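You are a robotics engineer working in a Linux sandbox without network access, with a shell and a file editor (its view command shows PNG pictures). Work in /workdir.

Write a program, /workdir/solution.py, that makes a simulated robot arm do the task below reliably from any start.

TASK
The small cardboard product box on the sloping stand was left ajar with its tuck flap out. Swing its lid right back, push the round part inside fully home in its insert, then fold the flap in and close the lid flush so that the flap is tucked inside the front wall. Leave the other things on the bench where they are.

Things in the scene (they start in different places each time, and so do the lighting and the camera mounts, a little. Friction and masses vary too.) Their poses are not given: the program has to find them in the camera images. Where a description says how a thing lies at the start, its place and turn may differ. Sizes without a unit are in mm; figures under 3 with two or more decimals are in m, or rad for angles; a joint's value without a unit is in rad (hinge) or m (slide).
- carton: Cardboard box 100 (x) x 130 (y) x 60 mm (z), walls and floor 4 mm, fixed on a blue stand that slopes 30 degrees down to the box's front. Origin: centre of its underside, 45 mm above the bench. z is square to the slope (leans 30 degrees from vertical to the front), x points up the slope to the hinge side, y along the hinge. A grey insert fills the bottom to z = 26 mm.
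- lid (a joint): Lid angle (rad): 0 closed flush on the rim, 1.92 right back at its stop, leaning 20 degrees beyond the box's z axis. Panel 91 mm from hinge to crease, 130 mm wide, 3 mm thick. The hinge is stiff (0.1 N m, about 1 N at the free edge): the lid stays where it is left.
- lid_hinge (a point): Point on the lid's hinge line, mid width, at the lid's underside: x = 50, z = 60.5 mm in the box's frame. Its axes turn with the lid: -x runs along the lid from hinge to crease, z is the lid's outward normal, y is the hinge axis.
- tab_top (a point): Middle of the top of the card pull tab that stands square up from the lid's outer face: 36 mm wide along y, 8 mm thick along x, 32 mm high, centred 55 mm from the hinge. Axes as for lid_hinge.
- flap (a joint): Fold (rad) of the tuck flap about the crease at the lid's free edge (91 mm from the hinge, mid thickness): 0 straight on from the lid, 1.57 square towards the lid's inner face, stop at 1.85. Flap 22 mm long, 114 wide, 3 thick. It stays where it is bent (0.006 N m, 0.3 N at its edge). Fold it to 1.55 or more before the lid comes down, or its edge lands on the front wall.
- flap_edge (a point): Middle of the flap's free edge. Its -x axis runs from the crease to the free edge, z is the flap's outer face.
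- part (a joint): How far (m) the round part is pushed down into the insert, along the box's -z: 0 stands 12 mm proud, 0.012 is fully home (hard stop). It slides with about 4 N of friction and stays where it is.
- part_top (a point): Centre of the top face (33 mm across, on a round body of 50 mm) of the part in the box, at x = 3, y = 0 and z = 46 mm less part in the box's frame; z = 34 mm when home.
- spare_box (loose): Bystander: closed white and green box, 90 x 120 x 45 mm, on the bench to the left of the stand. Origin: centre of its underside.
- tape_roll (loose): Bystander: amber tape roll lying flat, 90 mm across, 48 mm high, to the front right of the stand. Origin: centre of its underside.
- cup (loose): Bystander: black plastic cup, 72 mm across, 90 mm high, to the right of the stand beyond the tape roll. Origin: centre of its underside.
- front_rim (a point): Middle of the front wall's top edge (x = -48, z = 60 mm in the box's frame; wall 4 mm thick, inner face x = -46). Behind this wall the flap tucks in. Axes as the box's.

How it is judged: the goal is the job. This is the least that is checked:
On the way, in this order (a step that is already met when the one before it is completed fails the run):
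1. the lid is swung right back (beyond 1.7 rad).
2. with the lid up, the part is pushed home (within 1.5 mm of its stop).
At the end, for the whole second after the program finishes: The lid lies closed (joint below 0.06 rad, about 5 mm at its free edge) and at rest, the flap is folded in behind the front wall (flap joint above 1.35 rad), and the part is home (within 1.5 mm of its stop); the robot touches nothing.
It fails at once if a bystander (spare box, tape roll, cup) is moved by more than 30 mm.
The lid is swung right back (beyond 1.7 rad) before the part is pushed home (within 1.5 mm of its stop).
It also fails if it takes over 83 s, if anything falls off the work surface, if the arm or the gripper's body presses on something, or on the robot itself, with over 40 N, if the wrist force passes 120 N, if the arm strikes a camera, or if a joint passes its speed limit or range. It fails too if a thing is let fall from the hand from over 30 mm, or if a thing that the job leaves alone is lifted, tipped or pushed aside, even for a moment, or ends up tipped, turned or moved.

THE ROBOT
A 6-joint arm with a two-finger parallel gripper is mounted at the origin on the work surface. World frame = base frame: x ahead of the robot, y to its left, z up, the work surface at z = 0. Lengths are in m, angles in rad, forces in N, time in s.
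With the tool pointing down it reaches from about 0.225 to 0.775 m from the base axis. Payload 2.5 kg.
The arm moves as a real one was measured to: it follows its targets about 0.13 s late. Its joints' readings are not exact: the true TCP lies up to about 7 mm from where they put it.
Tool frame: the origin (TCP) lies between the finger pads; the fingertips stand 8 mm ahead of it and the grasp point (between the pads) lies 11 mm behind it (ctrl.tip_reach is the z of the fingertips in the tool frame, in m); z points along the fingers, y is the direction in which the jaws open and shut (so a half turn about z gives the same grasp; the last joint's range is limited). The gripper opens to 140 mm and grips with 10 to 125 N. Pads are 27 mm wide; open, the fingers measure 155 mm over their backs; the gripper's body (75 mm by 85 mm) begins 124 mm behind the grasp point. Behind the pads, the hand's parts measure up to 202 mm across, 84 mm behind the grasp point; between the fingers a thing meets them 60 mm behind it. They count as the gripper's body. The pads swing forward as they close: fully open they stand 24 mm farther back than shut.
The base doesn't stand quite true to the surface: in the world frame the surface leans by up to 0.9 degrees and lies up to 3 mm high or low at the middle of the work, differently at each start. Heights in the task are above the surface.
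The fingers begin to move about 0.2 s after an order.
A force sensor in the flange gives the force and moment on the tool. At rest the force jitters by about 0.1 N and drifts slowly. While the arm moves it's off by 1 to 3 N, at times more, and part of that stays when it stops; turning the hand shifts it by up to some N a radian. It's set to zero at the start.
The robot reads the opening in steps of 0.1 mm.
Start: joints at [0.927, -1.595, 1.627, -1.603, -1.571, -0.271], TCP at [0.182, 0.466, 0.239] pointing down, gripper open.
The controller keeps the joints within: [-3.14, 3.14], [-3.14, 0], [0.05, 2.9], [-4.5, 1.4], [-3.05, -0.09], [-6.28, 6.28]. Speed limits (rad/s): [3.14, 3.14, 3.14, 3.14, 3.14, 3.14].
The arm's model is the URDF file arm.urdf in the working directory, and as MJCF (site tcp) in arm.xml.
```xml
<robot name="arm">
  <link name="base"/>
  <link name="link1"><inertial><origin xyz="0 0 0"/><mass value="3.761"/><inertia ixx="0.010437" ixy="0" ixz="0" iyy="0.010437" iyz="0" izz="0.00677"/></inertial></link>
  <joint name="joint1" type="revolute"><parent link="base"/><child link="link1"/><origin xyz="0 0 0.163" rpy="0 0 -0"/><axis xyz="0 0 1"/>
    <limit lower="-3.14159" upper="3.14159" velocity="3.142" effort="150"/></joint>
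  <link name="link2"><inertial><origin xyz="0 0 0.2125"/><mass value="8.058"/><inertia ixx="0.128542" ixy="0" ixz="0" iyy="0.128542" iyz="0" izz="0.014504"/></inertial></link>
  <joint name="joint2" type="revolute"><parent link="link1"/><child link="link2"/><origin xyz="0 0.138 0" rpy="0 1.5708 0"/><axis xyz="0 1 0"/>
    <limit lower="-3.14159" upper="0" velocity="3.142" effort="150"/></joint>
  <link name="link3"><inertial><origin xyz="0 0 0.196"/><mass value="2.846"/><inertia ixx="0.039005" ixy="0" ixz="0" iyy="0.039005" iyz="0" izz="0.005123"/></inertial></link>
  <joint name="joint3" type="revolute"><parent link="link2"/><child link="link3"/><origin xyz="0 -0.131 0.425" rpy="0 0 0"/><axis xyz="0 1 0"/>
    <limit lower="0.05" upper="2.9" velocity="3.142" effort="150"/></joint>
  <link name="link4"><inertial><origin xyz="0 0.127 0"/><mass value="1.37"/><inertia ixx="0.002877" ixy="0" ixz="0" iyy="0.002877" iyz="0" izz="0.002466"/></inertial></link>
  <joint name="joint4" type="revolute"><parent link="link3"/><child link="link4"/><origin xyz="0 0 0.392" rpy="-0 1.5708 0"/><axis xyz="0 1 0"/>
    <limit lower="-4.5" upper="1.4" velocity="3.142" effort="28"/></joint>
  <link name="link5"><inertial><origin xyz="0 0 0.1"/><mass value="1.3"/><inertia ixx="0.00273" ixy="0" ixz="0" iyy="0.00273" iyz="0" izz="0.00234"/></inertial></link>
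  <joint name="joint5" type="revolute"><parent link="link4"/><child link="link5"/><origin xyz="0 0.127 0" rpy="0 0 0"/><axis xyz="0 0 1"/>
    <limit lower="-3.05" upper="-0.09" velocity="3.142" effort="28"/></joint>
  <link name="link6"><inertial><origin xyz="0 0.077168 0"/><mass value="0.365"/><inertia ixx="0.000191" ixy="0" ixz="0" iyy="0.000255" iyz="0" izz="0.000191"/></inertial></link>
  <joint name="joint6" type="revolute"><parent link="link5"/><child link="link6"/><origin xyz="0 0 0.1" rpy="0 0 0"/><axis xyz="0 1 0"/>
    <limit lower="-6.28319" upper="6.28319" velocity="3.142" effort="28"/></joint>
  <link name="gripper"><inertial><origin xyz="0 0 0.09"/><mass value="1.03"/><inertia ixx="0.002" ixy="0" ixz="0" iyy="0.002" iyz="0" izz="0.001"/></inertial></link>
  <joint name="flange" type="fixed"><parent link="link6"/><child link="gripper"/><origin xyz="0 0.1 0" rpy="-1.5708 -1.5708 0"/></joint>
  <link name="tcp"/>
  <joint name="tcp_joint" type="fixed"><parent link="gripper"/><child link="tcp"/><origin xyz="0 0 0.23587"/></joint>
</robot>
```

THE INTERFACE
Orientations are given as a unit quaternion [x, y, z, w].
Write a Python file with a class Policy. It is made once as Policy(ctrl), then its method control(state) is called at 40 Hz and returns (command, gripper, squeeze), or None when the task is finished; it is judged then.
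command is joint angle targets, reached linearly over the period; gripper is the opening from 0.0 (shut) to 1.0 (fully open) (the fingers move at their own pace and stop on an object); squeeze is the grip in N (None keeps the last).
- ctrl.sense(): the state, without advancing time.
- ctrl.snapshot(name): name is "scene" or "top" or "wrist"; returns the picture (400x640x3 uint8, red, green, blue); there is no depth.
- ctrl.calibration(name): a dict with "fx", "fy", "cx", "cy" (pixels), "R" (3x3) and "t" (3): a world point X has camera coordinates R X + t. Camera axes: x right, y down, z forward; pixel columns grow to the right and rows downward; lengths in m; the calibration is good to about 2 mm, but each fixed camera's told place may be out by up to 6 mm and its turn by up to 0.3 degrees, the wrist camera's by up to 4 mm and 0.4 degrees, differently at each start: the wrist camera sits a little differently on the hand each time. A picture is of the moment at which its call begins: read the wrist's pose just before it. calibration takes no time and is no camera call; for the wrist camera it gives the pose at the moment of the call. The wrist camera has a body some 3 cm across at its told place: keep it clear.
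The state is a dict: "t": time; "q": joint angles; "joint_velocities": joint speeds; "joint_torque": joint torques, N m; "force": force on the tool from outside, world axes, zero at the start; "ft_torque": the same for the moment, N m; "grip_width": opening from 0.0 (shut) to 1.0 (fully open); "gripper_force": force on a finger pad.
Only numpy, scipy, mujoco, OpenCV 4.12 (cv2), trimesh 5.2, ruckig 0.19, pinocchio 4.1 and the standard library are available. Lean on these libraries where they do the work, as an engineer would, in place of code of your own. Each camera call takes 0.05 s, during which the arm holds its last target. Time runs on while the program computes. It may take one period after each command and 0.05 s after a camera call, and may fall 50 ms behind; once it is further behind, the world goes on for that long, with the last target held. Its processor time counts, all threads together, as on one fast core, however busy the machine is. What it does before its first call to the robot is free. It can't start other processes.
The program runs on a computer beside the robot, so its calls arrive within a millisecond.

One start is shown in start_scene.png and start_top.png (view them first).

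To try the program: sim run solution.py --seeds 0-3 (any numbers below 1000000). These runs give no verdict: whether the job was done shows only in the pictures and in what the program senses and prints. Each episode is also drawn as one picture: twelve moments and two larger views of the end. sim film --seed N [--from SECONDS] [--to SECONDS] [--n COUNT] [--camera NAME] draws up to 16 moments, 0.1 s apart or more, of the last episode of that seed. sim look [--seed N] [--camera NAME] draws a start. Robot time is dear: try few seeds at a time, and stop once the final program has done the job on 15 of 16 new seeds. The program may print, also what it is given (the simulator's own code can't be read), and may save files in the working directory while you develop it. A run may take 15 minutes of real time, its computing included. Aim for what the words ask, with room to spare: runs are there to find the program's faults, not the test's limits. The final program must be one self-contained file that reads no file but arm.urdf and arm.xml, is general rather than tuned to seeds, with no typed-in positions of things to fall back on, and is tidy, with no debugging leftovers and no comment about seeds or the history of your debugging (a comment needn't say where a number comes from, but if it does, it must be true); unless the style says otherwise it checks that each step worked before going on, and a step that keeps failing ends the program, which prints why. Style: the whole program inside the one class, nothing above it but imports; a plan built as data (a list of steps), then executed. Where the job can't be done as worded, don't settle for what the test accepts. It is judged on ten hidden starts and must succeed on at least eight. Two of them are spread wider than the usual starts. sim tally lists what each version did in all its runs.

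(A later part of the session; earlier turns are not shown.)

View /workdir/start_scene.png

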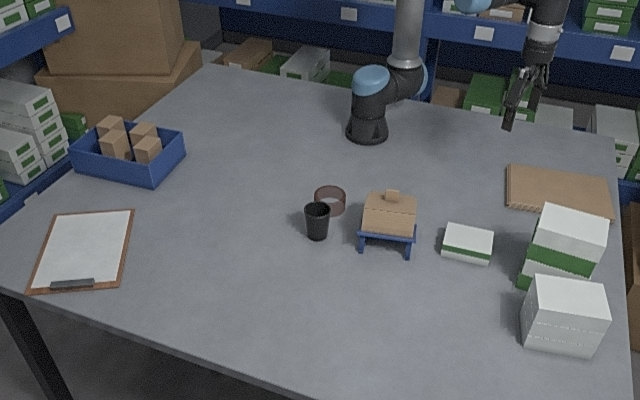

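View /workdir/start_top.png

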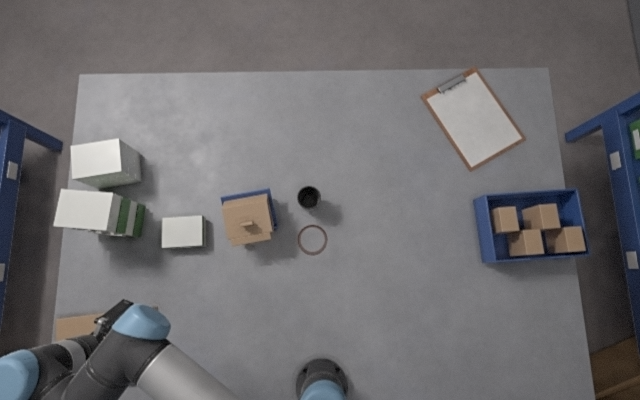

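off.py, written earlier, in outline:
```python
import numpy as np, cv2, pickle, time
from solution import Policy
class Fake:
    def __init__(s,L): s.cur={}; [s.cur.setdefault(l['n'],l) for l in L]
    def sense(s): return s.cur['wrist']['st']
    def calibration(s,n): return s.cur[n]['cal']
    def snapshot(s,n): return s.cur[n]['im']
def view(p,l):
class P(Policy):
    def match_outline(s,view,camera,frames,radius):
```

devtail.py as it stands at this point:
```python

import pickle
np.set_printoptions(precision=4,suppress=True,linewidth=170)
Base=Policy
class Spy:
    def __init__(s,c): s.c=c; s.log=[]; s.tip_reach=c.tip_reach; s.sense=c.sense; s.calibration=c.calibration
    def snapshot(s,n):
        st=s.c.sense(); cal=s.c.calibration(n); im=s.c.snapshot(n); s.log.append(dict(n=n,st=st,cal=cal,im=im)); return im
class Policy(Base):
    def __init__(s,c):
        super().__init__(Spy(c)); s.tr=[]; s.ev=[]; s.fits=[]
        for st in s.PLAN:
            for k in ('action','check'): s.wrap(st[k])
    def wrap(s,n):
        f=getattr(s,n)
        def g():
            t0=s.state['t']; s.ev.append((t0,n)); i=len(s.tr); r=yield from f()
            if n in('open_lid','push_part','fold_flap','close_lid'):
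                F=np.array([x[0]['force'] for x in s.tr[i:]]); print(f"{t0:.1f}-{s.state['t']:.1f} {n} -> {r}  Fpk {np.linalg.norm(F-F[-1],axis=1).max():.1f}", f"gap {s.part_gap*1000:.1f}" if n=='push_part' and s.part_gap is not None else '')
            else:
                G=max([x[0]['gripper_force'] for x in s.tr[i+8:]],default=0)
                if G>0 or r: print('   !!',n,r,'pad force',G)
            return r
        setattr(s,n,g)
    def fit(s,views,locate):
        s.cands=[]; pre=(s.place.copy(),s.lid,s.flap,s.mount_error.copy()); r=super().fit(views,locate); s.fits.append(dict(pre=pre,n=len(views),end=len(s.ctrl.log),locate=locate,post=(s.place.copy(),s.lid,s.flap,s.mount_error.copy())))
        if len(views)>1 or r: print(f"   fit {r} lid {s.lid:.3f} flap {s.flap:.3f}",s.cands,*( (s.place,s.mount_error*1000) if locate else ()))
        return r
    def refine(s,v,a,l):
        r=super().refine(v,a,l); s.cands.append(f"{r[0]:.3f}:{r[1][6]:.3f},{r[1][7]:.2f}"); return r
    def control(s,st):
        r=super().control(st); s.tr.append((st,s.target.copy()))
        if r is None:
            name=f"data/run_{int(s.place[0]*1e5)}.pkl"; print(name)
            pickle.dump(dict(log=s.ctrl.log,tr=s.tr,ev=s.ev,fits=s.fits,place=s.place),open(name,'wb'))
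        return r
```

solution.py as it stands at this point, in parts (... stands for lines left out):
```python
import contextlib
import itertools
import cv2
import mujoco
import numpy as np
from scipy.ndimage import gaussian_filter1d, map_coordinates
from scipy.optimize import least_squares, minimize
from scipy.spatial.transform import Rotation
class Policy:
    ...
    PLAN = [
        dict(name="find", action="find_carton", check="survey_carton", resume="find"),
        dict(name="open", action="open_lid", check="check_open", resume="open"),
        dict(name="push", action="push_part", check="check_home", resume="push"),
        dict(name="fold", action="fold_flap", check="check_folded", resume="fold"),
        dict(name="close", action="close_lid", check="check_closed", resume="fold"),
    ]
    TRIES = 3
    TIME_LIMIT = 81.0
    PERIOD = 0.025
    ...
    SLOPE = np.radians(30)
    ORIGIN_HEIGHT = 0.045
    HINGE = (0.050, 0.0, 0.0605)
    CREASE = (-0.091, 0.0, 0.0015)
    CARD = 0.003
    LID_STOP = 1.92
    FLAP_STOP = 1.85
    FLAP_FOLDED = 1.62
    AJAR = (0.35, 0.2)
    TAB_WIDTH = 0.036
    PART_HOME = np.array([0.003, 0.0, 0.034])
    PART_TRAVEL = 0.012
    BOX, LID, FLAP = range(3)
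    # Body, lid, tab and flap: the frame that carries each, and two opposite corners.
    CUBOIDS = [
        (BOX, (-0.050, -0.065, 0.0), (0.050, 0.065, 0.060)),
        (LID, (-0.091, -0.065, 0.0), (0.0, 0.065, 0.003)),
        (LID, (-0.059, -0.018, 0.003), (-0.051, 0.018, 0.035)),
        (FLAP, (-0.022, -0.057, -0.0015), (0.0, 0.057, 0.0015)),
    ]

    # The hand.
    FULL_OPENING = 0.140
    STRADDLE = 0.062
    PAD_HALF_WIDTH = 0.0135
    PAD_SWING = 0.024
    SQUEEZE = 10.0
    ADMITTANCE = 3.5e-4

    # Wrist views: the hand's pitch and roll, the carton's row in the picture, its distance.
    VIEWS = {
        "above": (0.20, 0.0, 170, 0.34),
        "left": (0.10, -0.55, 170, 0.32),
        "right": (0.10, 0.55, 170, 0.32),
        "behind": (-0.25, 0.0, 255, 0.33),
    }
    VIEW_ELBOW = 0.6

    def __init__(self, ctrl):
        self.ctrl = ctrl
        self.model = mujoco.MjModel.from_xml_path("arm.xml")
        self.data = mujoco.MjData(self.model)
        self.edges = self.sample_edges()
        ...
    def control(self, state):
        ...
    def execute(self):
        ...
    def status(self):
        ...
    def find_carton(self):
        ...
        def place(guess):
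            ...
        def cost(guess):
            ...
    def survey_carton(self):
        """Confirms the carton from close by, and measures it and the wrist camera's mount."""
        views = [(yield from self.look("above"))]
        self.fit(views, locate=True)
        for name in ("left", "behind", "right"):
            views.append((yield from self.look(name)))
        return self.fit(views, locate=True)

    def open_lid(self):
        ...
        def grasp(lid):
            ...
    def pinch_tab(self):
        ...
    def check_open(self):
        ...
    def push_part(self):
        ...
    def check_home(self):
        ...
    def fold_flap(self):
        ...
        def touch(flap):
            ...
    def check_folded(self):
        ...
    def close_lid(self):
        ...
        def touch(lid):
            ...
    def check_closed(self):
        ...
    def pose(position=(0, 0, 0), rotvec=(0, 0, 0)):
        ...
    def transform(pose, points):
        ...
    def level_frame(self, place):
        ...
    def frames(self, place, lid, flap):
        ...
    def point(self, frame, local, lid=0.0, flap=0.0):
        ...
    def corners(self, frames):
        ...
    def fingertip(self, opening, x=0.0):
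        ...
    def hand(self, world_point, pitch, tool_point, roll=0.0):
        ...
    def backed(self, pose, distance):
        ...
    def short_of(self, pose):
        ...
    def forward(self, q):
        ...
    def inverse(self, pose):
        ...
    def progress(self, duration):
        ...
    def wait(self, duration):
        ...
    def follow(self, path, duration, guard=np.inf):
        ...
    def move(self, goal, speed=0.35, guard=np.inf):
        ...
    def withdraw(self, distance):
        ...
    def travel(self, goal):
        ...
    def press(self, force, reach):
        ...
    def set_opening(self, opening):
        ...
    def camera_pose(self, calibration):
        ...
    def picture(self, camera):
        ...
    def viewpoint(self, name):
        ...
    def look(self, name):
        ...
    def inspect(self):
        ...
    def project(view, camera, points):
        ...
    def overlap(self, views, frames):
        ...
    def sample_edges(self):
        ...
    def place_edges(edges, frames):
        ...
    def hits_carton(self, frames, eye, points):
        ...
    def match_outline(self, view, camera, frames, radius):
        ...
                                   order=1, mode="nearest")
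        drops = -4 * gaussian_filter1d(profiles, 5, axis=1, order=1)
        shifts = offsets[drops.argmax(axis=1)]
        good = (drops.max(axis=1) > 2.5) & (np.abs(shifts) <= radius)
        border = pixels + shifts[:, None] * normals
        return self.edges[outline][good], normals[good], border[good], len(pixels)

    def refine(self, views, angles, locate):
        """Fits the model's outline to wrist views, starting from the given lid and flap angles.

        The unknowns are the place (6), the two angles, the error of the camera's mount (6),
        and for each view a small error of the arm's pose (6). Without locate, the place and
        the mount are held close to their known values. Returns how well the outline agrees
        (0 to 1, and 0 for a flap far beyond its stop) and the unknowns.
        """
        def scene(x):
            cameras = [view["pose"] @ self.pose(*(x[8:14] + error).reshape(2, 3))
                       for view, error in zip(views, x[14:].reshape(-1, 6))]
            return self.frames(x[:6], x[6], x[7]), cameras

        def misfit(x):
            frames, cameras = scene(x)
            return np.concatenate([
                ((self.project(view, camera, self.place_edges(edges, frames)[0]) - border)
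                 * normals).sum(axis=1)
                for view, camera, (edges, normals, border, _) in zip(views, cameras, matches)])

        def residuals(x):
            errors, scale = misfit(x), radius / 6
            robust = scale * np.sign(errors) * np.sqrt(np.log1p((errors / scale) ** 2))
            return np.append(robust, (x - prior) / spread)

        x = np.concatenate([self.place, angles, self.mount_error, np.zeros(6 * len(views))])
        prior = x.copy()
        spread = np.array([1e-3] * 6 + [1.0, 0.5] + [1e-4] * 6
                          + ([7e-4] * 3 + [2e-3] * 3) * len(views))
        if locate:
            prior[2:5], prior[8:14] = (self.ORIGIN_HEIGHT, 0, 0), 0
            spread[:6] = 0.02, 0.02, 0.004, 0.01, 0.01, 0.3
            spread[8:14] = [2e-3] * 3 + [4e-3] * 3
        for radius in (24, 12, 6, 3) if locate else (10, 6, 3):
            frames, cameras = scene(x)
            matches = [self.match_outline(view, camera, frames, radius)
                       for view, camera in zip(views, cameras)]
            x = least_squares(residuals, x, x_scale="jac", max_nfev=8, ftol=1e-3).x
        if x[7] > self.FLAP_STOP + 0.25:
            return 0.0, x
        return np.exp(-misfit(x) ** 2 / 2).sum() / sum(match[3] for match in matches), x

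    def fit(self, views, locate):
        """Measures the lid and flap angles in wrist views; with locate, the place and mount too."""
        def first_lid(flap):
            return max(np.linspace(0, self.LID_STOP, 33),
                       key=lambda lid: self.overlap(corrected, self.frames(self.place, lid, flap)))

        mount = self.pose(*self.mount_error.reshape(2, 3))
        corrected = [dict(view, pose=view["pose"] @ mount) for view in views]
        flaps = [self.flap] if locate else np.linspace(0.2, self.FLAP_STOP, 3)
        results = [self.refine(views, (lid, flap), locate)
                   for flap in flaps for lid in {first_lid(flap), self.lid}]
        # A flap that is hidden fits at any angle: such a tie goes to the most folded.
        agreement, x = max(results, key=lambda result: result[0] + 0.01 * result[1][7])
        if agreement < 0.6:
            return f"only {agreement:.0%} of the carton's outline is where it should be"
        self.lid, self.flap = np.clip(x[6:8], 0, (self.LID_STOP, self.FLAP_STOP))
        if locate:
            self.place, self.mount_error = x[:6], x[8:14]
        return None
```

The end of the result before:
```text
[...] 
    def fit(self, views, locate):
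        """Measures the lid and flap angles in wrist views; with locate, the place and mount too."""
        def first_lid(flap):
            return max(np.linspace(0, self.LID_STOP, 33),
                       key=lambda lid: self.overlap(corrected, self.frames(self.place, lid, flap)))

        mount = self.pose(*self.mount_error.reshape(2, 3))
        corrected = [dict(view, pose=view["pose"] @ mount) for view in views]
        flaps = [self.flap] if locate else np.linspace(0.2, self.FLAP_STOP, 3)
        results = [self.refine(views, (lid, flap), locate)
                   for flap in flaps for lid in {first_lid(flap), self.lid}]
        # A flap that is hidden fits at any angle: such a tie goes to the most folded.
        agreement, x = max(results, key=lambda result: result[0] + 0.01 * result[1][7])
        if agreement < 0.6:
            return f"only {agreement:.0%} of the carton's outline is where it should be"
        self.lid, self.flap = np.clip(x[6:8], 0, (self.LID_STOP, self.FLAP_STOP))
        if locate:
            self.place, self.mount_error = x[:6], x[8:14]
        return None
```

```bash
cd /workdir; python3 - <<'E'
s=open('solution.py').read()
def rep(a,b):
    global s
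    assert s.count(a)==1,a
    s=s.replace(a,b)
rep("""        self.fit(views, locate=True)
        for""","""        self.fit(views, locate=True)  # Only improves the aim of the other views.
        for""")
rep("FLAP_FOLDED = 1.62","FLAP_FOLDED = 1.62  # Least fold accepted before the lid comes down.")
rep("AJAR = (0.35, 0.2)","AJAR = (0.35, 0.2)  # Lid and flap angles of the shape sought in the fixed cameras.")
rep("STRADDLE = 0.062","STRADDLE = 0.062  # Opening that clears the tab on both sides.")
rep("ADMITTANCE = 3.5e-4","ADMITTANCE = 3.5e-4  # m/s per N.")
rep("VIEW_ELBOW = 0.6","VIEW_ELBOW = 0.6  # Least bend of the elbow at a view.")
open('solution.py','w').write(s)
E
python3 - <<'E'
from off import *
import glob
class S(Policy):
    def overlap(s,v,f): r=super().overlap(v,f); s.rec.append((r,*f[0][:2,3],np.arctan2(-f[0][0,1],f[0][1,1]))); return r
for f in glob.glob('data/run_*'):
    D=pickle.load(open(f,'rb')); p=S(Fake(D['log'])); p.rec=[]; list(p.find_carton()); R=np.array(p.rec); T=D['place']
    far=np.linalg.norm(R[:,1:3]-T[:2],axis=1)>.1; wy=~far&(np.abs(R[:,3]-T[5])>.7)
    print((p.place-T)[[0,1,5]],'best %.2f other object %.2f wrong yaw %.2f'%(R[:,0].max(),R[far,0].max(initial=0),R[wy,0].max()))
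E
sim run solution.py --seeds 2000-2003; sim run solution.py --seeds 2004-2007
```

```text
[-0.0009  0.0018 -0.0231] best 0.83 other object 0.57 wrong yaw 0.78
[-0.0009 -0.0048 -0.0581] best 0.83 other object 0.59 wrong yaw 0.73
[-0.0019  0.0019  0.1021] best 0.78 other object 0.55 wrong yaw 0.76
[-0.0014 -0.0067 -0.0003] best 0.85 other object 0.51 wrong yaw 0.75
seed 2000: ran (54.5 s, 1.48 s of it while the program computed)
  peaks (forces smoothed over 0.04 s; joint_speed as a share of its limit): {'wrist_N': 29.61, 'joint_speed': 0.65}
  printed:
    Step 'find' done: lid 0.21 rad, flap 0.02 rad.
    Step 'open' done: lid 1.91 rad, flap 0.01 rad.
    Step 'push' done: lid 1.91 rad, flap 0.01 rad, part's stop felt +0.5 mm from where expected.
    Step 'fold' done: lid 1.92 rad, flap 1.85 rad, part's stop felt +0.5 mm from where expected.
    Step 'close' done: lid 0.00 rad, flap 1.85 rad, part's stop felt +0.5 mm from where expected.
    Done: the part is home, the flap tucked in and the lid closed.
seed 2001: ran (51.59 s, 1.19 s of it while the program computed)
  peaks (forces smoothed over 0.04 s; joint_speed as a share of its limit): {'wrist_N': 25.55, 'joint_speed': 0.66}
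  printed:
    Step 'find' done: lid 0.22 rad, flap 0.25 rad.
    Step 'open' done: lid 1.92 rad, flap 0.28 rad.
    Step 'push' done: lid 1.92 rad, flap 0.28 rad, part's stop felt -0.3 mm from where expected.
    Step 'fold' done: lid 1.92 rad, flap 1.80 rad, part's stop felt -0.3 mm from where expected.
    Step 'close' done: lid 0.00 rad, flap 1.85 rad, part's stop felt -0.3 mm from where expected.
    Done: the part is home, the flap tucked in and the lid closed.
seed 2002: ran (50.3 s, 1.32 s of it while the program computed)
  peaks (forces smoothed over 0.04 s; joint_speed as a share of its limit): {'wrist_N': 22.56, 'joint_speed': 0.62}
  printed:
    Step 'find' done: lid 0.22 rad, flap 0.21 rad.
    Step 'open' done: lid 1.92 rad, flap 0.17 rad.
    Step 'push' done: lid 1.92 rad, flap 0.17 rad, part's stop felt +1.5 mm from where expected.
    Step 'fold' done: lid 1.92 rad, flap 1.85 rad, part's stop felt +1.5 mm from where expected.
    Step 'close' done: lid 0.00 rad, flap 1.85 rad, part's stop felt +1.5 mm from where expected.
    Done: the part is home, the flap tucked in and the lid closed.
seed 2003: ran (51.73 s, 1.32 s of it while the program computed)
  peaks (forces smoothed over 0.04 s; joint_speed as a share of its limit): {'wrist_N': 24.63, 'joint_speed': 0.65}
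  printed:
    Step 'find' done: lid 0.14 rad, flap 0.12 rad.
    Step 'open' done: lid 1.92 rad, flap 0.16 rad.
    Step 'push' done: lid 1.92 rad, flap 0.16 rad, part's stop felt +0.3 mm from where expected.
    Step 'fold' done: lid 1.92 rad, flap 1.85 rad, part's stop felt +0.3 mm from where expected.
    Step 'close' done: lid 0.00 rad, flap 1.85 rad, part's stop felt +0.3 mm from where expected.
    Done: the part is home, the flap tucked in and the lid closed.
seed 2000 drawn, picture: /workdir/pics/film_13_2000.png
seed 2001 drawn, picture: /workdir/pics/film_13_2001.png
seed 2002 drawn, picture: /workdir/pics/film_13_2002.png
seed 2003 drawn, picture: /workdir/pics/film_13_2003.png
4 run
seed 2004: ran (52.88 s, 1.23 s of it while the program computed)
  peaks (forces smoothed over 0.04 s; joint_speed as a share of its limit): {'wrist_N': 27.28, 'joint_speed': 0.63}
  printed:
    Step 'find' done: lid 0.19 rad, flap 0.31 rad.
    Step 'open' done: lid 1.92 rad, flap 0.29 rad.
    Step 'push' done: lid 1.92 rad, flap 0.29 rad, part's stop felt +0.9 mm from where expected.
    Step 'fold' done: lid 1.92 rad, flap 1.85 rad, part's stop felt +0.9 mm from where expected.
    Step 'close' done: lid 0.00 rad, flap 1.85 rad, part's stop felt +0.9 mm from where expected.
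    Done: the part is home, the flap tucked in and the lid closed.
seed 2005: ran (53.25 s, 1.5 s of it while the program computed)
  peaks (forces smoothed over 0.04 s; joint_speed as a share of its limit): {'wrist_N': 25.94, 'joint_speed': 0.65}
  printed:
    Step 'find' done: lid 0.16 rad, flap 0.32 rad.
    Step 'open' done: lid 1.90 rad, flap 0.29 rad.
    Step 'push' done: lid 1.90 rad, flap 0.29 rad, part's stop felt -0.1 mm from where expected.
    Step 'fold' done: lid 1.91 rad, flap 1.83 rad, part's stop felt -0.1 mm from where expected.
    Step 'close' done: lid 0.00 rad, flap 1.85 rad, part's stop felt -0.1 mm from where expected.
    Done: the part is home, the flap tucked in and the lid closed.
seed 2006: ran (51.6 s, 1.3 s of it while the program computed)
  peaks (forces smoothed over 0.04 s; joint_speed as a share of its limit): {'wrist_N': 25.18, 'joint_speed': 0.67}
  printed:
    Step 'find' done: lid 0.30 rad, flap 0.21 rad.
    Step 'open' done: lid 1.92 rad, flap 0.22 rad.
    Step 'push' done: lid 1.92 rad, flap 0.22 rad, part's stop felt -0.2 mm from where expected.
    Step 'fold' done: lid 1.91 rad, flap 1.82 rad, part's stop felt -0.2 mm from where expected.
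    Step 'close' done: lid 0.00 rad, flap 1.85 rad, part's stop felt -0.2 mm from where expected.
    Done: the part is home, the flap tucked in and the lid closed.
seed 2007: ran (51.33 s, 1.43 s of it while the program computed)
  peaks (forces smoothed over 0.04 s; joint_speed as a share of its limit): {'wrist_N': 27.08, 'joint_speed': 0.61}
  printed:
    Step 'find' done: lid 0.28 rad, flap 0.14 rad.
    Step 'open' done: lid 1.91 rad, flap 0.15 rad.
    Step 'push' done: lid 1.91 rad, flap 0.15 rad, part's stop felt -0.2 mm from where expected.
    Step 'fold' done: lid 1.91 rad, flap 1.84 rad, part's stop felt -0.2 mm from where expected.
    Step 'close' done: lid 0.00 rad, flap 1.85 rad, part's stop felt -0.2 mm from where expected.
    Done: the part is home, the flap tucked in and the lid closed.
seed 2004 drawn, picture: /workdir/pics/film_17_2004.png
seed 2005 drawn, picture: /workdir/pics/film_17_2005.png
seed 2006 drawn, picture: /workdir/pics/film_17_2006.png
seed 2007 drawn, picture: /workdir/pics/film_17_2007.png
4 run
```

```bash
cd /workdir; python3 - <<'E'
s=open('solution.py').read()
def rep(a,b):
    global s
    assert s.count(a)==1,a
    s=s.replace(a,b)
rep("AJAR = (0.35, 0.2)","AJAR = (0.25, 0.2)")
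rep("""        views = [(yield from self.look("above"))]
""","""        def turned(angle):
            pivot = self.point(self.BOX, (0, 0, self.HINGE[2]))
            origin = pivot + Rotation.from_euler("z", angle).apply(self.place[:3] - pivot)
            return np.append(origin, (0, 0, self.place[5] + angle))

        views = [(yield from self.look("above"))]
        # From afar the carton looks nearly square; the close view tells which side is its front.
        self.place = max(map(turned, np.radians([0, -90, 90, 180])),
                         key=lambda place: self.refine(views, place, self.AJAR, locate=True)[0])
""")
rep("def refine(self, views, angles, locate)","def refine(self, views, place, angles, locate)")
rep("starting from the given lid and flap angles.","starting from a place and lid and flap angles.")
rep("np.concatenate([self.place, angles,","np.concatenate([place, angles,")
rep("self.refine(views, (lid, flap), locate)","self.refine(views, self.place, (lid, flap), locate)")
open('solution.py','w').write(s)
s=open('devtail.py').read()
rep("refine(s,v,a,l)","refine(s,v,p,a,locate)"); rep("refine(v,a,l)","refine(v,p,a,locate)"); rep("s.fits=[]","s.fits=[]; s.cands=[]")
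rep("        s.cands=[]; pre","        if len(views)==1: print('   turns',s.cands)\n        s.cands=[]; pre")
open('devtail.py','w').write(s)
E
awk 'length>100' solution.py
python3 - <<'E'
from off import *
import glob
class S(Policy):
    def refine(s,*a,**k): r=super().refine(*a,**k); s.rec.append(r[0]); return r
    def look(s,n): yield; return view(s,next(s.it))
for f in glob.glob('data/run_*'):
  for err in (0,20,-20,90,-90,75,-105):
    D=pickle.load(open(f,'rb')); p=S(Fake(D['log'])); p.rec=[]; list(p.find_carton()); p.it=iter(D['log'][2:])
    a=p.point(0,(0,0,.055)); p.place[5]+=np.radians(err); p.place[:3]+=a-p.point(0,(0,0,.055))
    list(p.survey_carton()); print(err,np.round(p.rec[:4],2),(p.place-D['place'])[[0,1,2,5]])
E
cat solution.py devtail.py > dev.py
cat dev.py - > inject.py <<'E'
Dev=Policy
class Policy(Dev):
    def find_carton(p):
        yield from super().find_carton()
        a=p.point(0,(0,0,.055)); p.place[5]-=np.sign(p.place[5])*np.pi/2; p.place[:3]+=a-p.point(0,(0,0,.055))
    PLAN=Dev.PLAN[:1]
E
sim run inject.py --seeds 142
```

```text
0 [0.98 0.39 0.44 0.71] [-0.  0. -0.  0.]
20 [0.98 0.42 0.38 0.69] [-0.      0.     -0.     -0.0001]
-20 [0.98 0.41 0.51 0.69] [-0.  0.  0. -0.]
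90 [0.5  0.98 0.71 0.39] [ 0.  0. -0. -0.]
-90 [0.4  0.71 0.98 0.4 ] [ 0.      0.     -0.     -0.0001]
75 [0.38 0.98 0.69 0.38] [ 0.  0. -0.  0.]
-105 [0.44 0.7  0.98 0.44] [-0.  0. -0. -0.]
0 [0.97 0.54 0.52 0.76] [ 0.0001 -0.      0.      0.0001]
20 [0.97 0.52 0.51 0.75] [-0.      0.     -0.      0.0001]
-20 [0.97 0.56 0.51 0.76] [-0. -0. -0.  0.]
90 [0.56 0.97 0.76 0.53] [ 0.0001 -0.      0.     -0.0001]
-90 [0.52 0.75 0.97 0.56] [ 0.     -0.      0.     -0.0001]
75 [0.56 0.98 0.76 0.55] [ 0.     -0.      0.     -0.0001]
-105 [0.54 0.75 0.97 0.56] [0. 0. 0. 0.]
0 [0.95 0.5  0.53 0.71] [-0.     -0.      0.      0.0001]
20 [0.95 0.5  0.46 0.7 ] [ 0.      0.     -0.      0.0001]
-20 [0.95 0.51 0.49 0.69] [-0.     -0.      0.      0.0001]
90 [0.53 0.95 0.71 0.5 ] [-0.     -0.      0.      0.0001]
-90 [0.51 0.71 0.95 0.48] [-0.  0.  0.  0.]
75 [0.53 0.95 0.   0.51] [-0.     -0.      0.      0.0001]
-105 [0.51 0.7  0.95 0.49] [ 0. -0. -0.  0.]
0 [0.98 0.53 0.48 0.77] [ 0.  0. -0. -0.]
20 [0.98 0.53 0.49 0.77] [ 0.  0. -0. -0.]
-20 [0.98 0.54 0.49 0.77] [ 0.0001 -0.     -0.     -0.    ]
90 [0.49 0.98 0.77 0.53] [ 0.      0.     -0.      0.0001]
-90 [0.52 0.77 0.97 0.55] [ 0.      0.     -0.      0.0001]
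75 [0.49 0.98 0.77 0.54] [-0.     -0.      0.     -0.0001]
-105 [0.54 0.77 0.98 0.5 ] [ 0.  0. -0. -0.]
seed 142: ran (12.1 s, 0.75 s of it while the program computed)
  peaks (forces smoothed over 0.04 s; joint_speed as a share of its limit): {'wrist_N': 1.73, 'joint_speed': 0.63}
  printed:
       turns ['0.567:0.493,-0.23', '0.746:0.671,0.89', '0.981:0.314,0.04', '0.559:0.443,0.37']
       fit None lid 0.290 flap 0.026 ['0.979:0.290,0.03', '0.979:0.290,0.03'] [ 0.6332 -0.038   0.0478  0.011  -0.0022  0.6903] [-1.2617 -1.9057  0.1197  1.7281  0.9443 -0.4637]
    Step 'find' done: lid 0.29 rad, flap 0.03 rad.
    Done: the part is home, the flap tucked in and the lid closed.
    data/run_63321.pkl
seed 142 drawn, picture: /workdir/pics/film_18_142.png
1 run
```

```bash
cd /workdir; md5sum solution.py; for r in 3000-3003 3004-3007 3008-3011 3012-3015; do sim run solution.py --seeds $r > final_$r.txt; grep -E "ran|peaks|fail|Giving|Done|'open'|'fold'|'close'|rror" final_$r.txt | sed 's/(forces smoothed.*limit)//; s/ from where expected//'; [ $(grep -c Done: final_$r.txt) = 4 ] || break; done
python3 - <<'E'
import cv2,numpy as np,glob
o=[]
for s in range(3000,3016):
    for f in glob.glob(f'pics/film_*_{s}.png'):
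        im=cv2.imread(f); c=np.hstack([im[775:1075,150:450],cv2.resize(im[675:,600:],(400,300)),np.vstack([im[40:190,:300],im[490:640,900:]])]); cv2.putText(c,str(s),(4,20),0,.7,(0,255,255),2); o.append(c)
cv2.imwrite('m.png',np.vstack([np.hstack(o[i:i+2]) for i in range(0,8,2)])); cv2.imwrite('m2.png',np.vstack([np.hstack(o[i:i+2]) for i in range(8,len(o),2)]))
E
```

View /workdir/m.png

View /workdir/m2.png

```text
000cc5a9cfb6d29ba9b9bf4f5ddc8468  solution.py
seed 3000: ran (53.35 s, 1.68 s of it while the program computed)
  peaks : {'wrist_N': 27.37, 'joint_speed': 0.6}
    Step 'open' done: lid 1.90 rad, flap 0.18 rad.
    Step 'fold' done: lid 1.90 rad, flap 1.85 rad, part's stop felt +1.1 mm.
    Step 'close' done: lid 0.00 rad, flap 1.85 rad, part's stop felt +1.1 mm.
    Done: the part is home, the flap tucked in and the lid closed.
seed 3001: ran (51.53 s, 1.43 s of it while the program computed)
  peaks : {'wrist_N': 26.47, 'joint_speed': 0.59}
    Step 'open' done: lid 1.92 rad, flap 0.21 rad.
    Step 'fold' done: lid 1.92 rad, flap 1.83 rad, part's stop felt -0.2 mm.
    Step 'close' done: lid 0.00 rad, flap 1.85 rad, part's stop felt -0.2 mm.
    Done: the part is home, the flap tucked in and the lid closed.
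seed 3002: ran (53.8 s, 1.65 s of it while the program computed)
  peaks : {'wrist_N': 27.17, 'joint_speed': 0.63}
    Step 'open' done: lid 1.90 rad, flap 0.22 rad.
    Step 'fold' done: lid 1.91 rad, flap 1.85 rad, part's stop felt +0.0 mm.
    Step 'close' done: lid 0.00 rad, flap 1.85 rad, part's stop felt +0.0 mm.
    Done: the part is home, the flap tucked in and the lid closed.
seed 3003: ran (51.83 s, 1.41 s of it while the program computed)
  peaks : {'wrist_N': 26.35, 'joint_speed': 0.61}
    Step 'open' done: lid 1.92 rad, flap 0.34 rad.
    Step 'fold' done: lid 1.92 rad, flap 1.84 rad, part's stop felt -0.1 mm.
    Step 'close' done: lid 0.00 rad, flap 1.85 rad, part's stop felt -0.1 mm.
    Done: the part is home, the flap tucked in and the lid closed.
seed 3004: ran (52.94 s, 1.64 s of it while the program computed)
  peaks : {'wrist_N': 28.45, 'joint_speed': 0.66}
    Step 'open' done: lid 1.91 rad, flap 0.11 rad.
    Step 'fold' done: lid 1.91 rad, flap 1.85 rad, part's stop felt +0.9 mm.
    Step 'close' done: lid 0.00 rad, flap 1.85 rad, part's stop felt +0.9 mm.
    Done: the part is home, the flap tucked in and the lid closed.
seed 3005: ran (52.81 s, 1.38 s of it while the program computed)
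  peaks : {'wrist_N': 31.13, 'joint_speed': 0.6}
    Step 'open' done: lid 1.92 rad, flap 0.32 rad.
    Step 'fold' done: lid 1.92 rad, flap 1.84 rad, part's stop felt +0.4 mm.
    Step 'close' done: lid 0.00 rad, flap 1.85 rad, part's stop felt +0.4 mm.
    Done: the part is home, the flap tucked in and the lid closed.
seed 3006: ran (51.64 s, 1.67 s of it while the program computed)
  peaks : {'wrist_N': 24.8, 'joint_speed': 0.59}
    Step 'open' done: lid 1.92 rad, flap 0.08 rad.
    Step 'fold' done: lid 1.92 rad, flap 1.85 rad, part's stop felt +0.9 mm.
    Step 'close' done: lid 0.00 rad, flap 1.85 rad, part's stop felt +0.9 mm.
    Done: the part is home, the flap tucked in and the lid closed.
seed 3007: ran (51.02 s, 1.62 s of it while the program computed)
  peaks : {'wrist_N': 24.19, 'joint_speed': 0.61}
    Step 'open' done: lid 1.91 rad, flap 0.18 rad.
    Step 'fold' done: lid 1.91 rad, flap 1.85 rad, part's stop felt +0.6 mm.
    Step 'close' done: lid 0.00 rad, flap 1.85 rad, part's stop felt +0.6 mm.
    Done: the part is home, the flap tucked in and the lid closed.
seed 3008: ran (53.58 s, 1.6 s of it while the program computed)
  peaks : {'wrist_N': 26.1, 'joint_speed': 0.63}
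    Step 'open' done: lid 1.91 rad, flap 0.23 rad.
    Step 'fold' done: lid 1.92 rad, flap 1.85 rad, part's stop felt +0.5 mm.
    Step 'close' done: lid 0.00 rad, flap 1.85 rad, part's stop felt +0.5 mm.
    Done: the part is home, the flap tucked in and the lid closed.
seed 3009: ran (51.75 s, 1.57 s of it while the program computed)
  peaks : {'wrist_N': 23.03, 'joint_speed': 0.67}
    Step 'open' done: lid 1.91 rad, flap 0.14 rad.
    Step 'fold' done: lid 1.91 rad, flap 1.85 rad, part's stop felt +0.5 mm.
    Step 'close' done: lid 0.00 rad, flap 1.85 rad, part's stop felt +0.5 mm.
    Done: the part is home, the flap tucked in and the lid closed.
seed 3010: ran (51.48 s, 1.63 s of it while the program computed)
  peaks : {'wrist_N': 26.05, 'joint_speed': 0.66}
    Step 'open' done: lid 1.91 rad, flap 0.17 rad.
    Step 'fold' done: lid 1.91 rad, flap 1.85 rad, part's stop felt +0.7 mm.
    Step 'close' done: lid 0.00 rad, flap 1.85 rad, part's stop felt +0.7 mm.
    Done: the part is home, the flap tucked in and the lid closed.
seed 3011: ran (52.73 s, 1.62 s of it while the program computed)
  peaks : {'wrist_N': 28.81, 'joint_speed': 0.63}
    Step 'open' done: lid 1.90 rad, flap 0.16 rad.
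    Step 'fold' done: lid 1.91 rad, flap 1.85 rad, part's stop felt +1.4 mm.
    Step 'close' done: lid 0.00 rad, flap 1.85 rad, part's stop felt +1.4 mm.
    Done: the part is home, the flap tucked in and the lid closed.
seed 3012: ran (51.97 s, 1.77 s of it while the program computed)
  peaks : {'wrist_N': 22.3, 'joint_speed': 0.61}
    Step 'open' done: lid 1.91 rad, flap 0.23 rad.
    Step 'fold' done: lid 1.92 rad, flap 1.85 rad, part's stop felt +0.5 mm.
    Step 'close' done: lid 0.00 rad, flap 1.85 rad, part's stop felt +0.5 mm.
    Done: the part is home, the flap tucked in and the lid closed.
seed 3013: ran (52.08 s, 1.45 s of it while the program computed)
  peaks : {'wrist_N': 26.95, 'joint_speed': 0.67}
    Step 'open' done: lid 1.91 rad, flap 0.08 rad.
    Step 'fold' done: lid 1.92 rad, flap 1.85 rad, part's stop felt +1.1 mm.
    Step 'close' done: lid 0.00 rad, flap 1.85 rad, part's stop felt +1.1 mm.
    Done: the part is home, the flap tucked in and the lid closed.
seed 3014: ran (52.08 s, 1.8 s of it while the program computed)
  peaks : {'wrist_N': 23.78, 'joint_speed': 0.61}
    Step 'open' done: lid 1.92 rad, flap 0.13 rad.
    Step 'fold' done: lid 1.92 rad, flap 1.83 rad, part's stop felt +0.1 mm.
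    Step 'close' done: lid 0.00 rad, flap 1.85 rad, part's stop felt +0.1 mm.
    Done: the part is home, the flap tucked in and the lid closed.
seed 3015: ran (52.97 s, 1.69 s of it while the program computed)
  peaks : {'wrist_N': 26.32, 'joint_speed': 0.59}
    Step 'open' done: lid 1.92 rad, flap 0.05 rad.
    Step 'fold' done: lid 1.91 rad, flap 1.79 rad, part's stop felt -0.9 mm.
    Step 'close' done: lid 0.00 rad, flap 1.85 rad, part's stop felt -0.9 mm.
    Done: the part is home, the flap tucked in and the lid closed.
```

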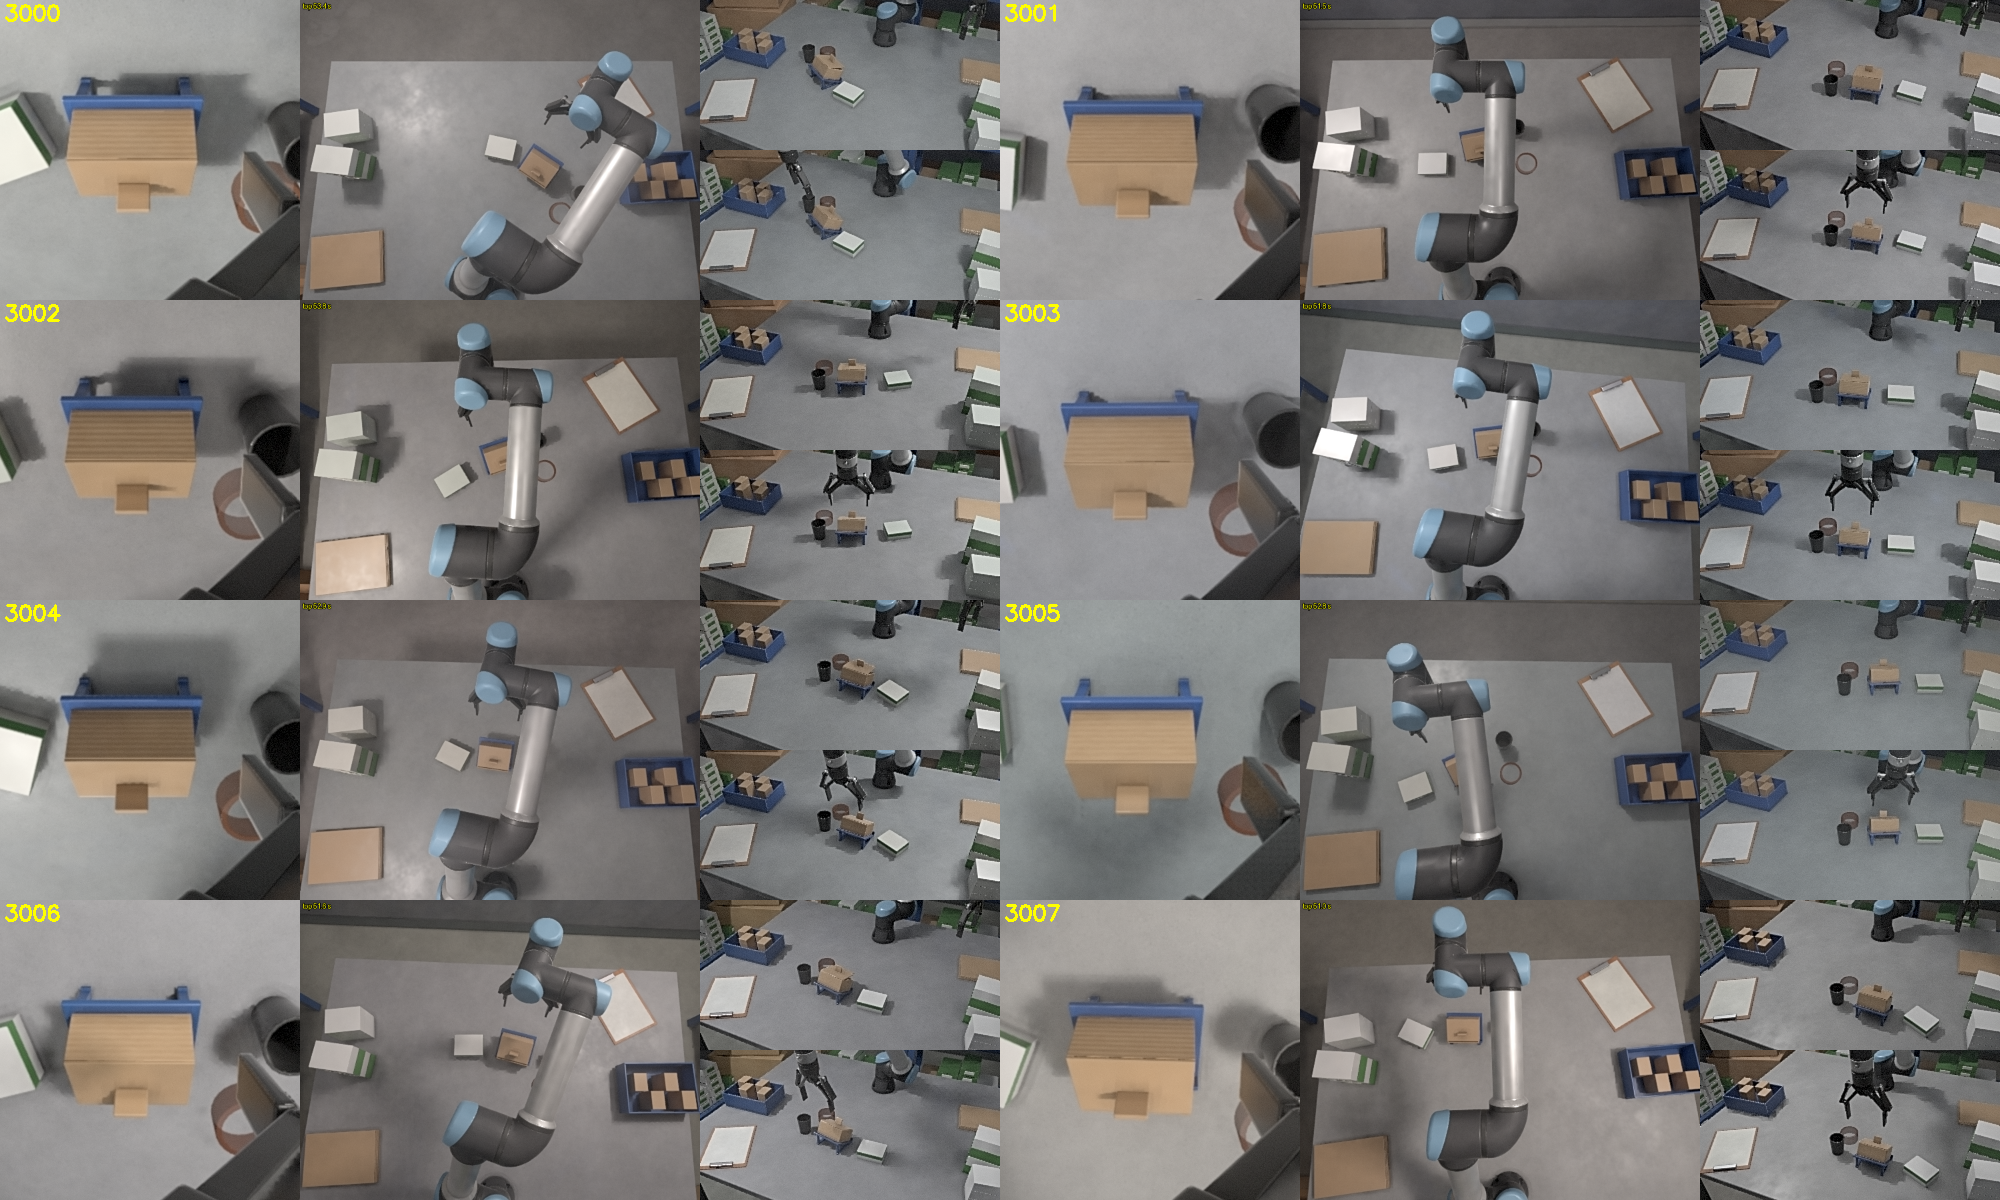

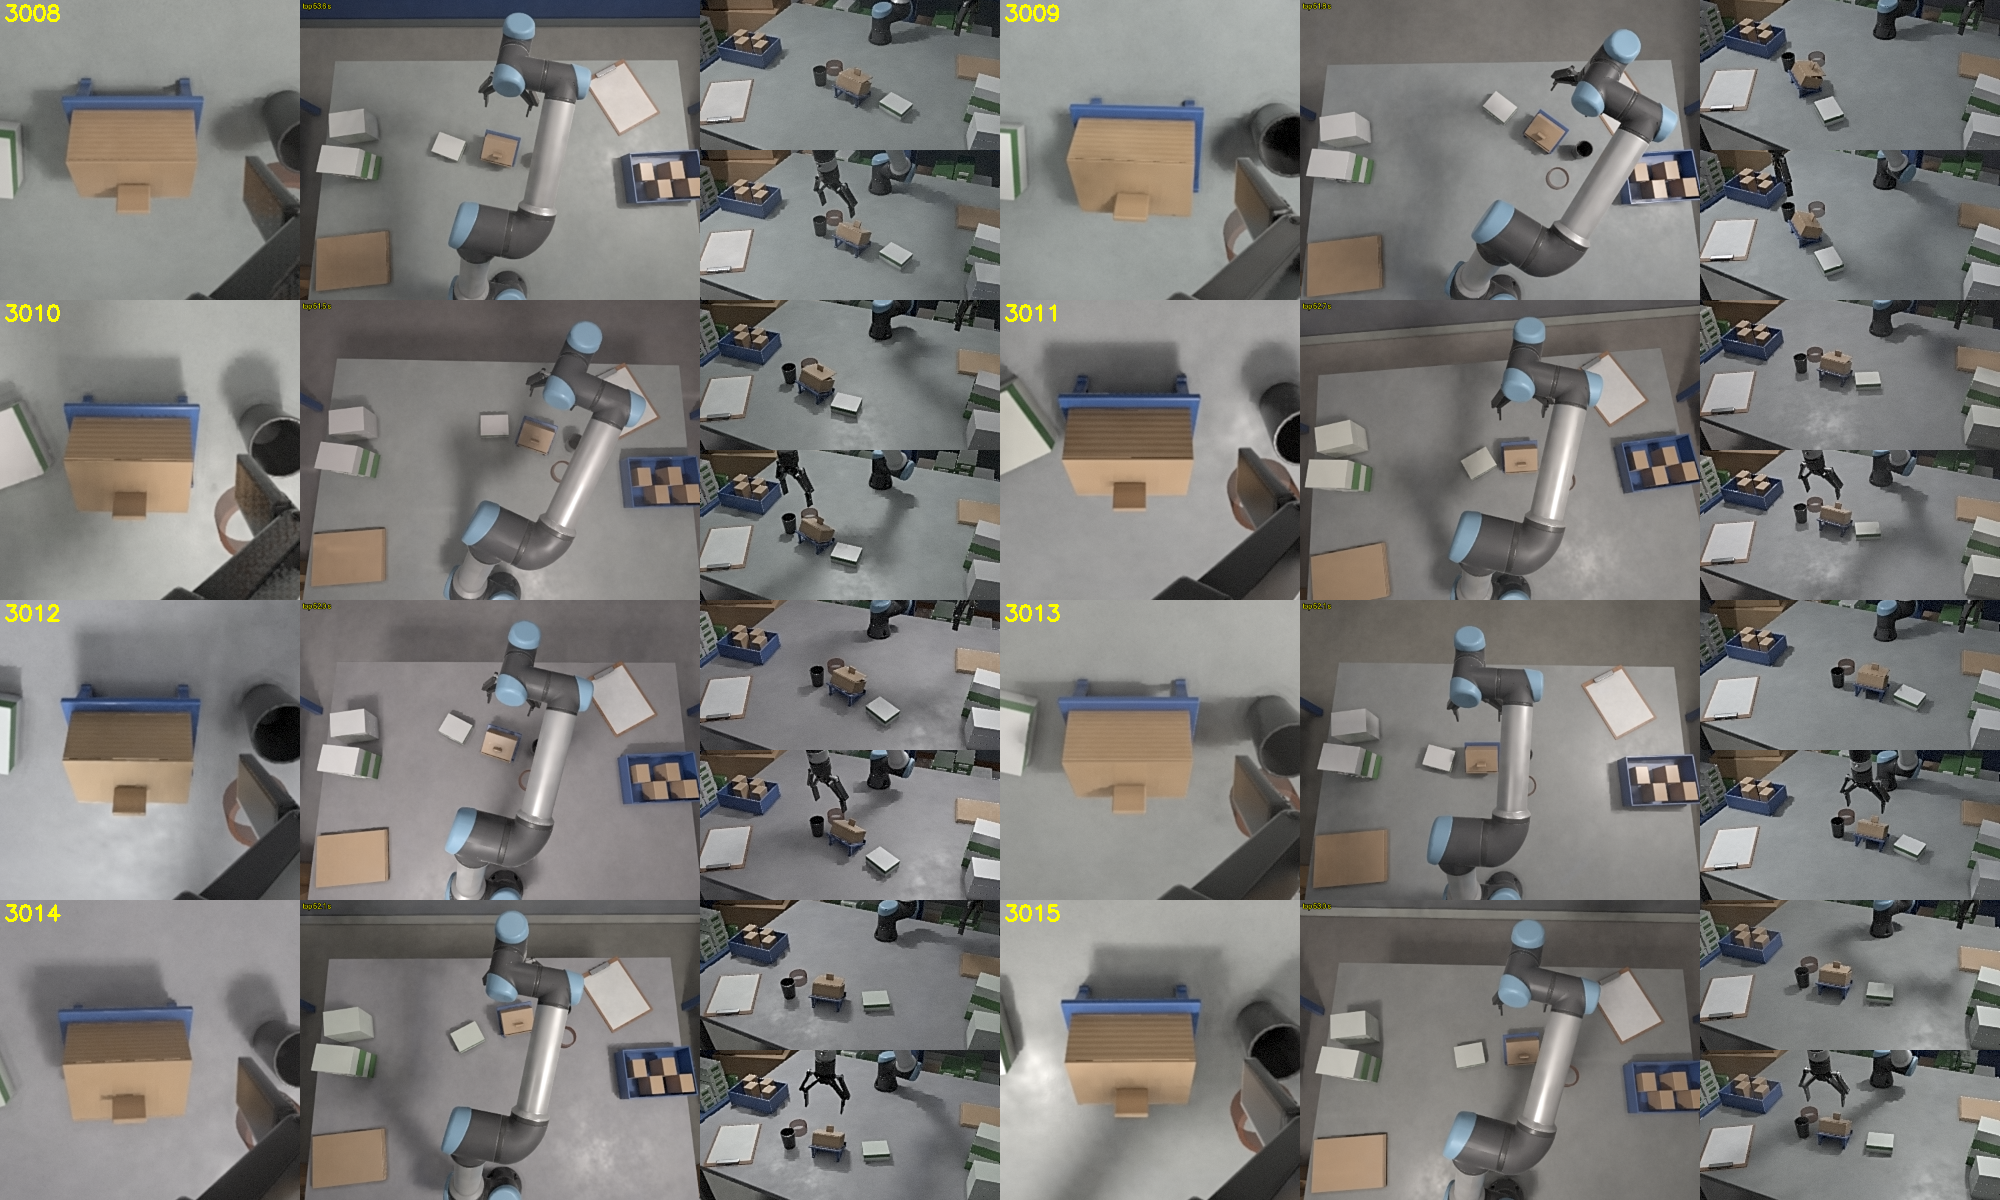

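```bash
cd /workdir; md5sum solution.py; sim tally; grep -niE "seed|pickle|debug|imwrite" solution.py; grep -nE "^[^ ]" solution.py
```

```text
000cc5a9cfb6d29ba9b9bf4f5ddc8468  solution.py
version 1, survey.py: 1 runs, on seeds 0; peak wrist force 2 N, highest fall 0 mm, largest shift of a thing to be left alone 0 mm
version 2, dev.py: 1 runs, on seeds 0; peak wrist force 28 N, highest fall 0 mm, largest shift of a thing to be left alone 0 mm
version 3, dev.py: 4 runs, on seeds 118,126,141,153; peak wrist force 27 N, highest fall 0 mm, largest shift of a thing to be left alone 0 mm
version 4, inject.py: 1 runs, on seeds 156; peak wrist force 29 N, highest fall 0 mm, largest shift of a thing to be left alone 0 mm
version 5, dev.py: 2 runs, on seeds 120,150; peak wrist force 29 N, highest fall 0 mm, largest shift of a thing to be left alone 0 mm
version 6, solution.py: 8 runs, on seeds 2000-2007; peak wrist force 30 N, highest fall 0 mm, largest shift of a thing to be left alone 0 mm
version 7, inject.py: 1 runs, on seeds 142; peak wrist force 2 N, highest fall 0 mm, largest shift of a thing to be left alone 0 mm
version 8, solution.py as it stands: 16 runs, on seeds 3000-3015; peak wrist force 31 N, highest fall 0 mm, largest shift of a thing to be left alone 0 mm
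1:import contextlib
2:import itertools
4:import cv2
5:import mujoco
6:import numpy as np
7:from scipy.ndimage import gaussian_filter1d, map_coordinates
8:from scipy.optimize import least_squares, minimize
9:from scipy.spatial.transform import Rotation
12:class Policy:
```

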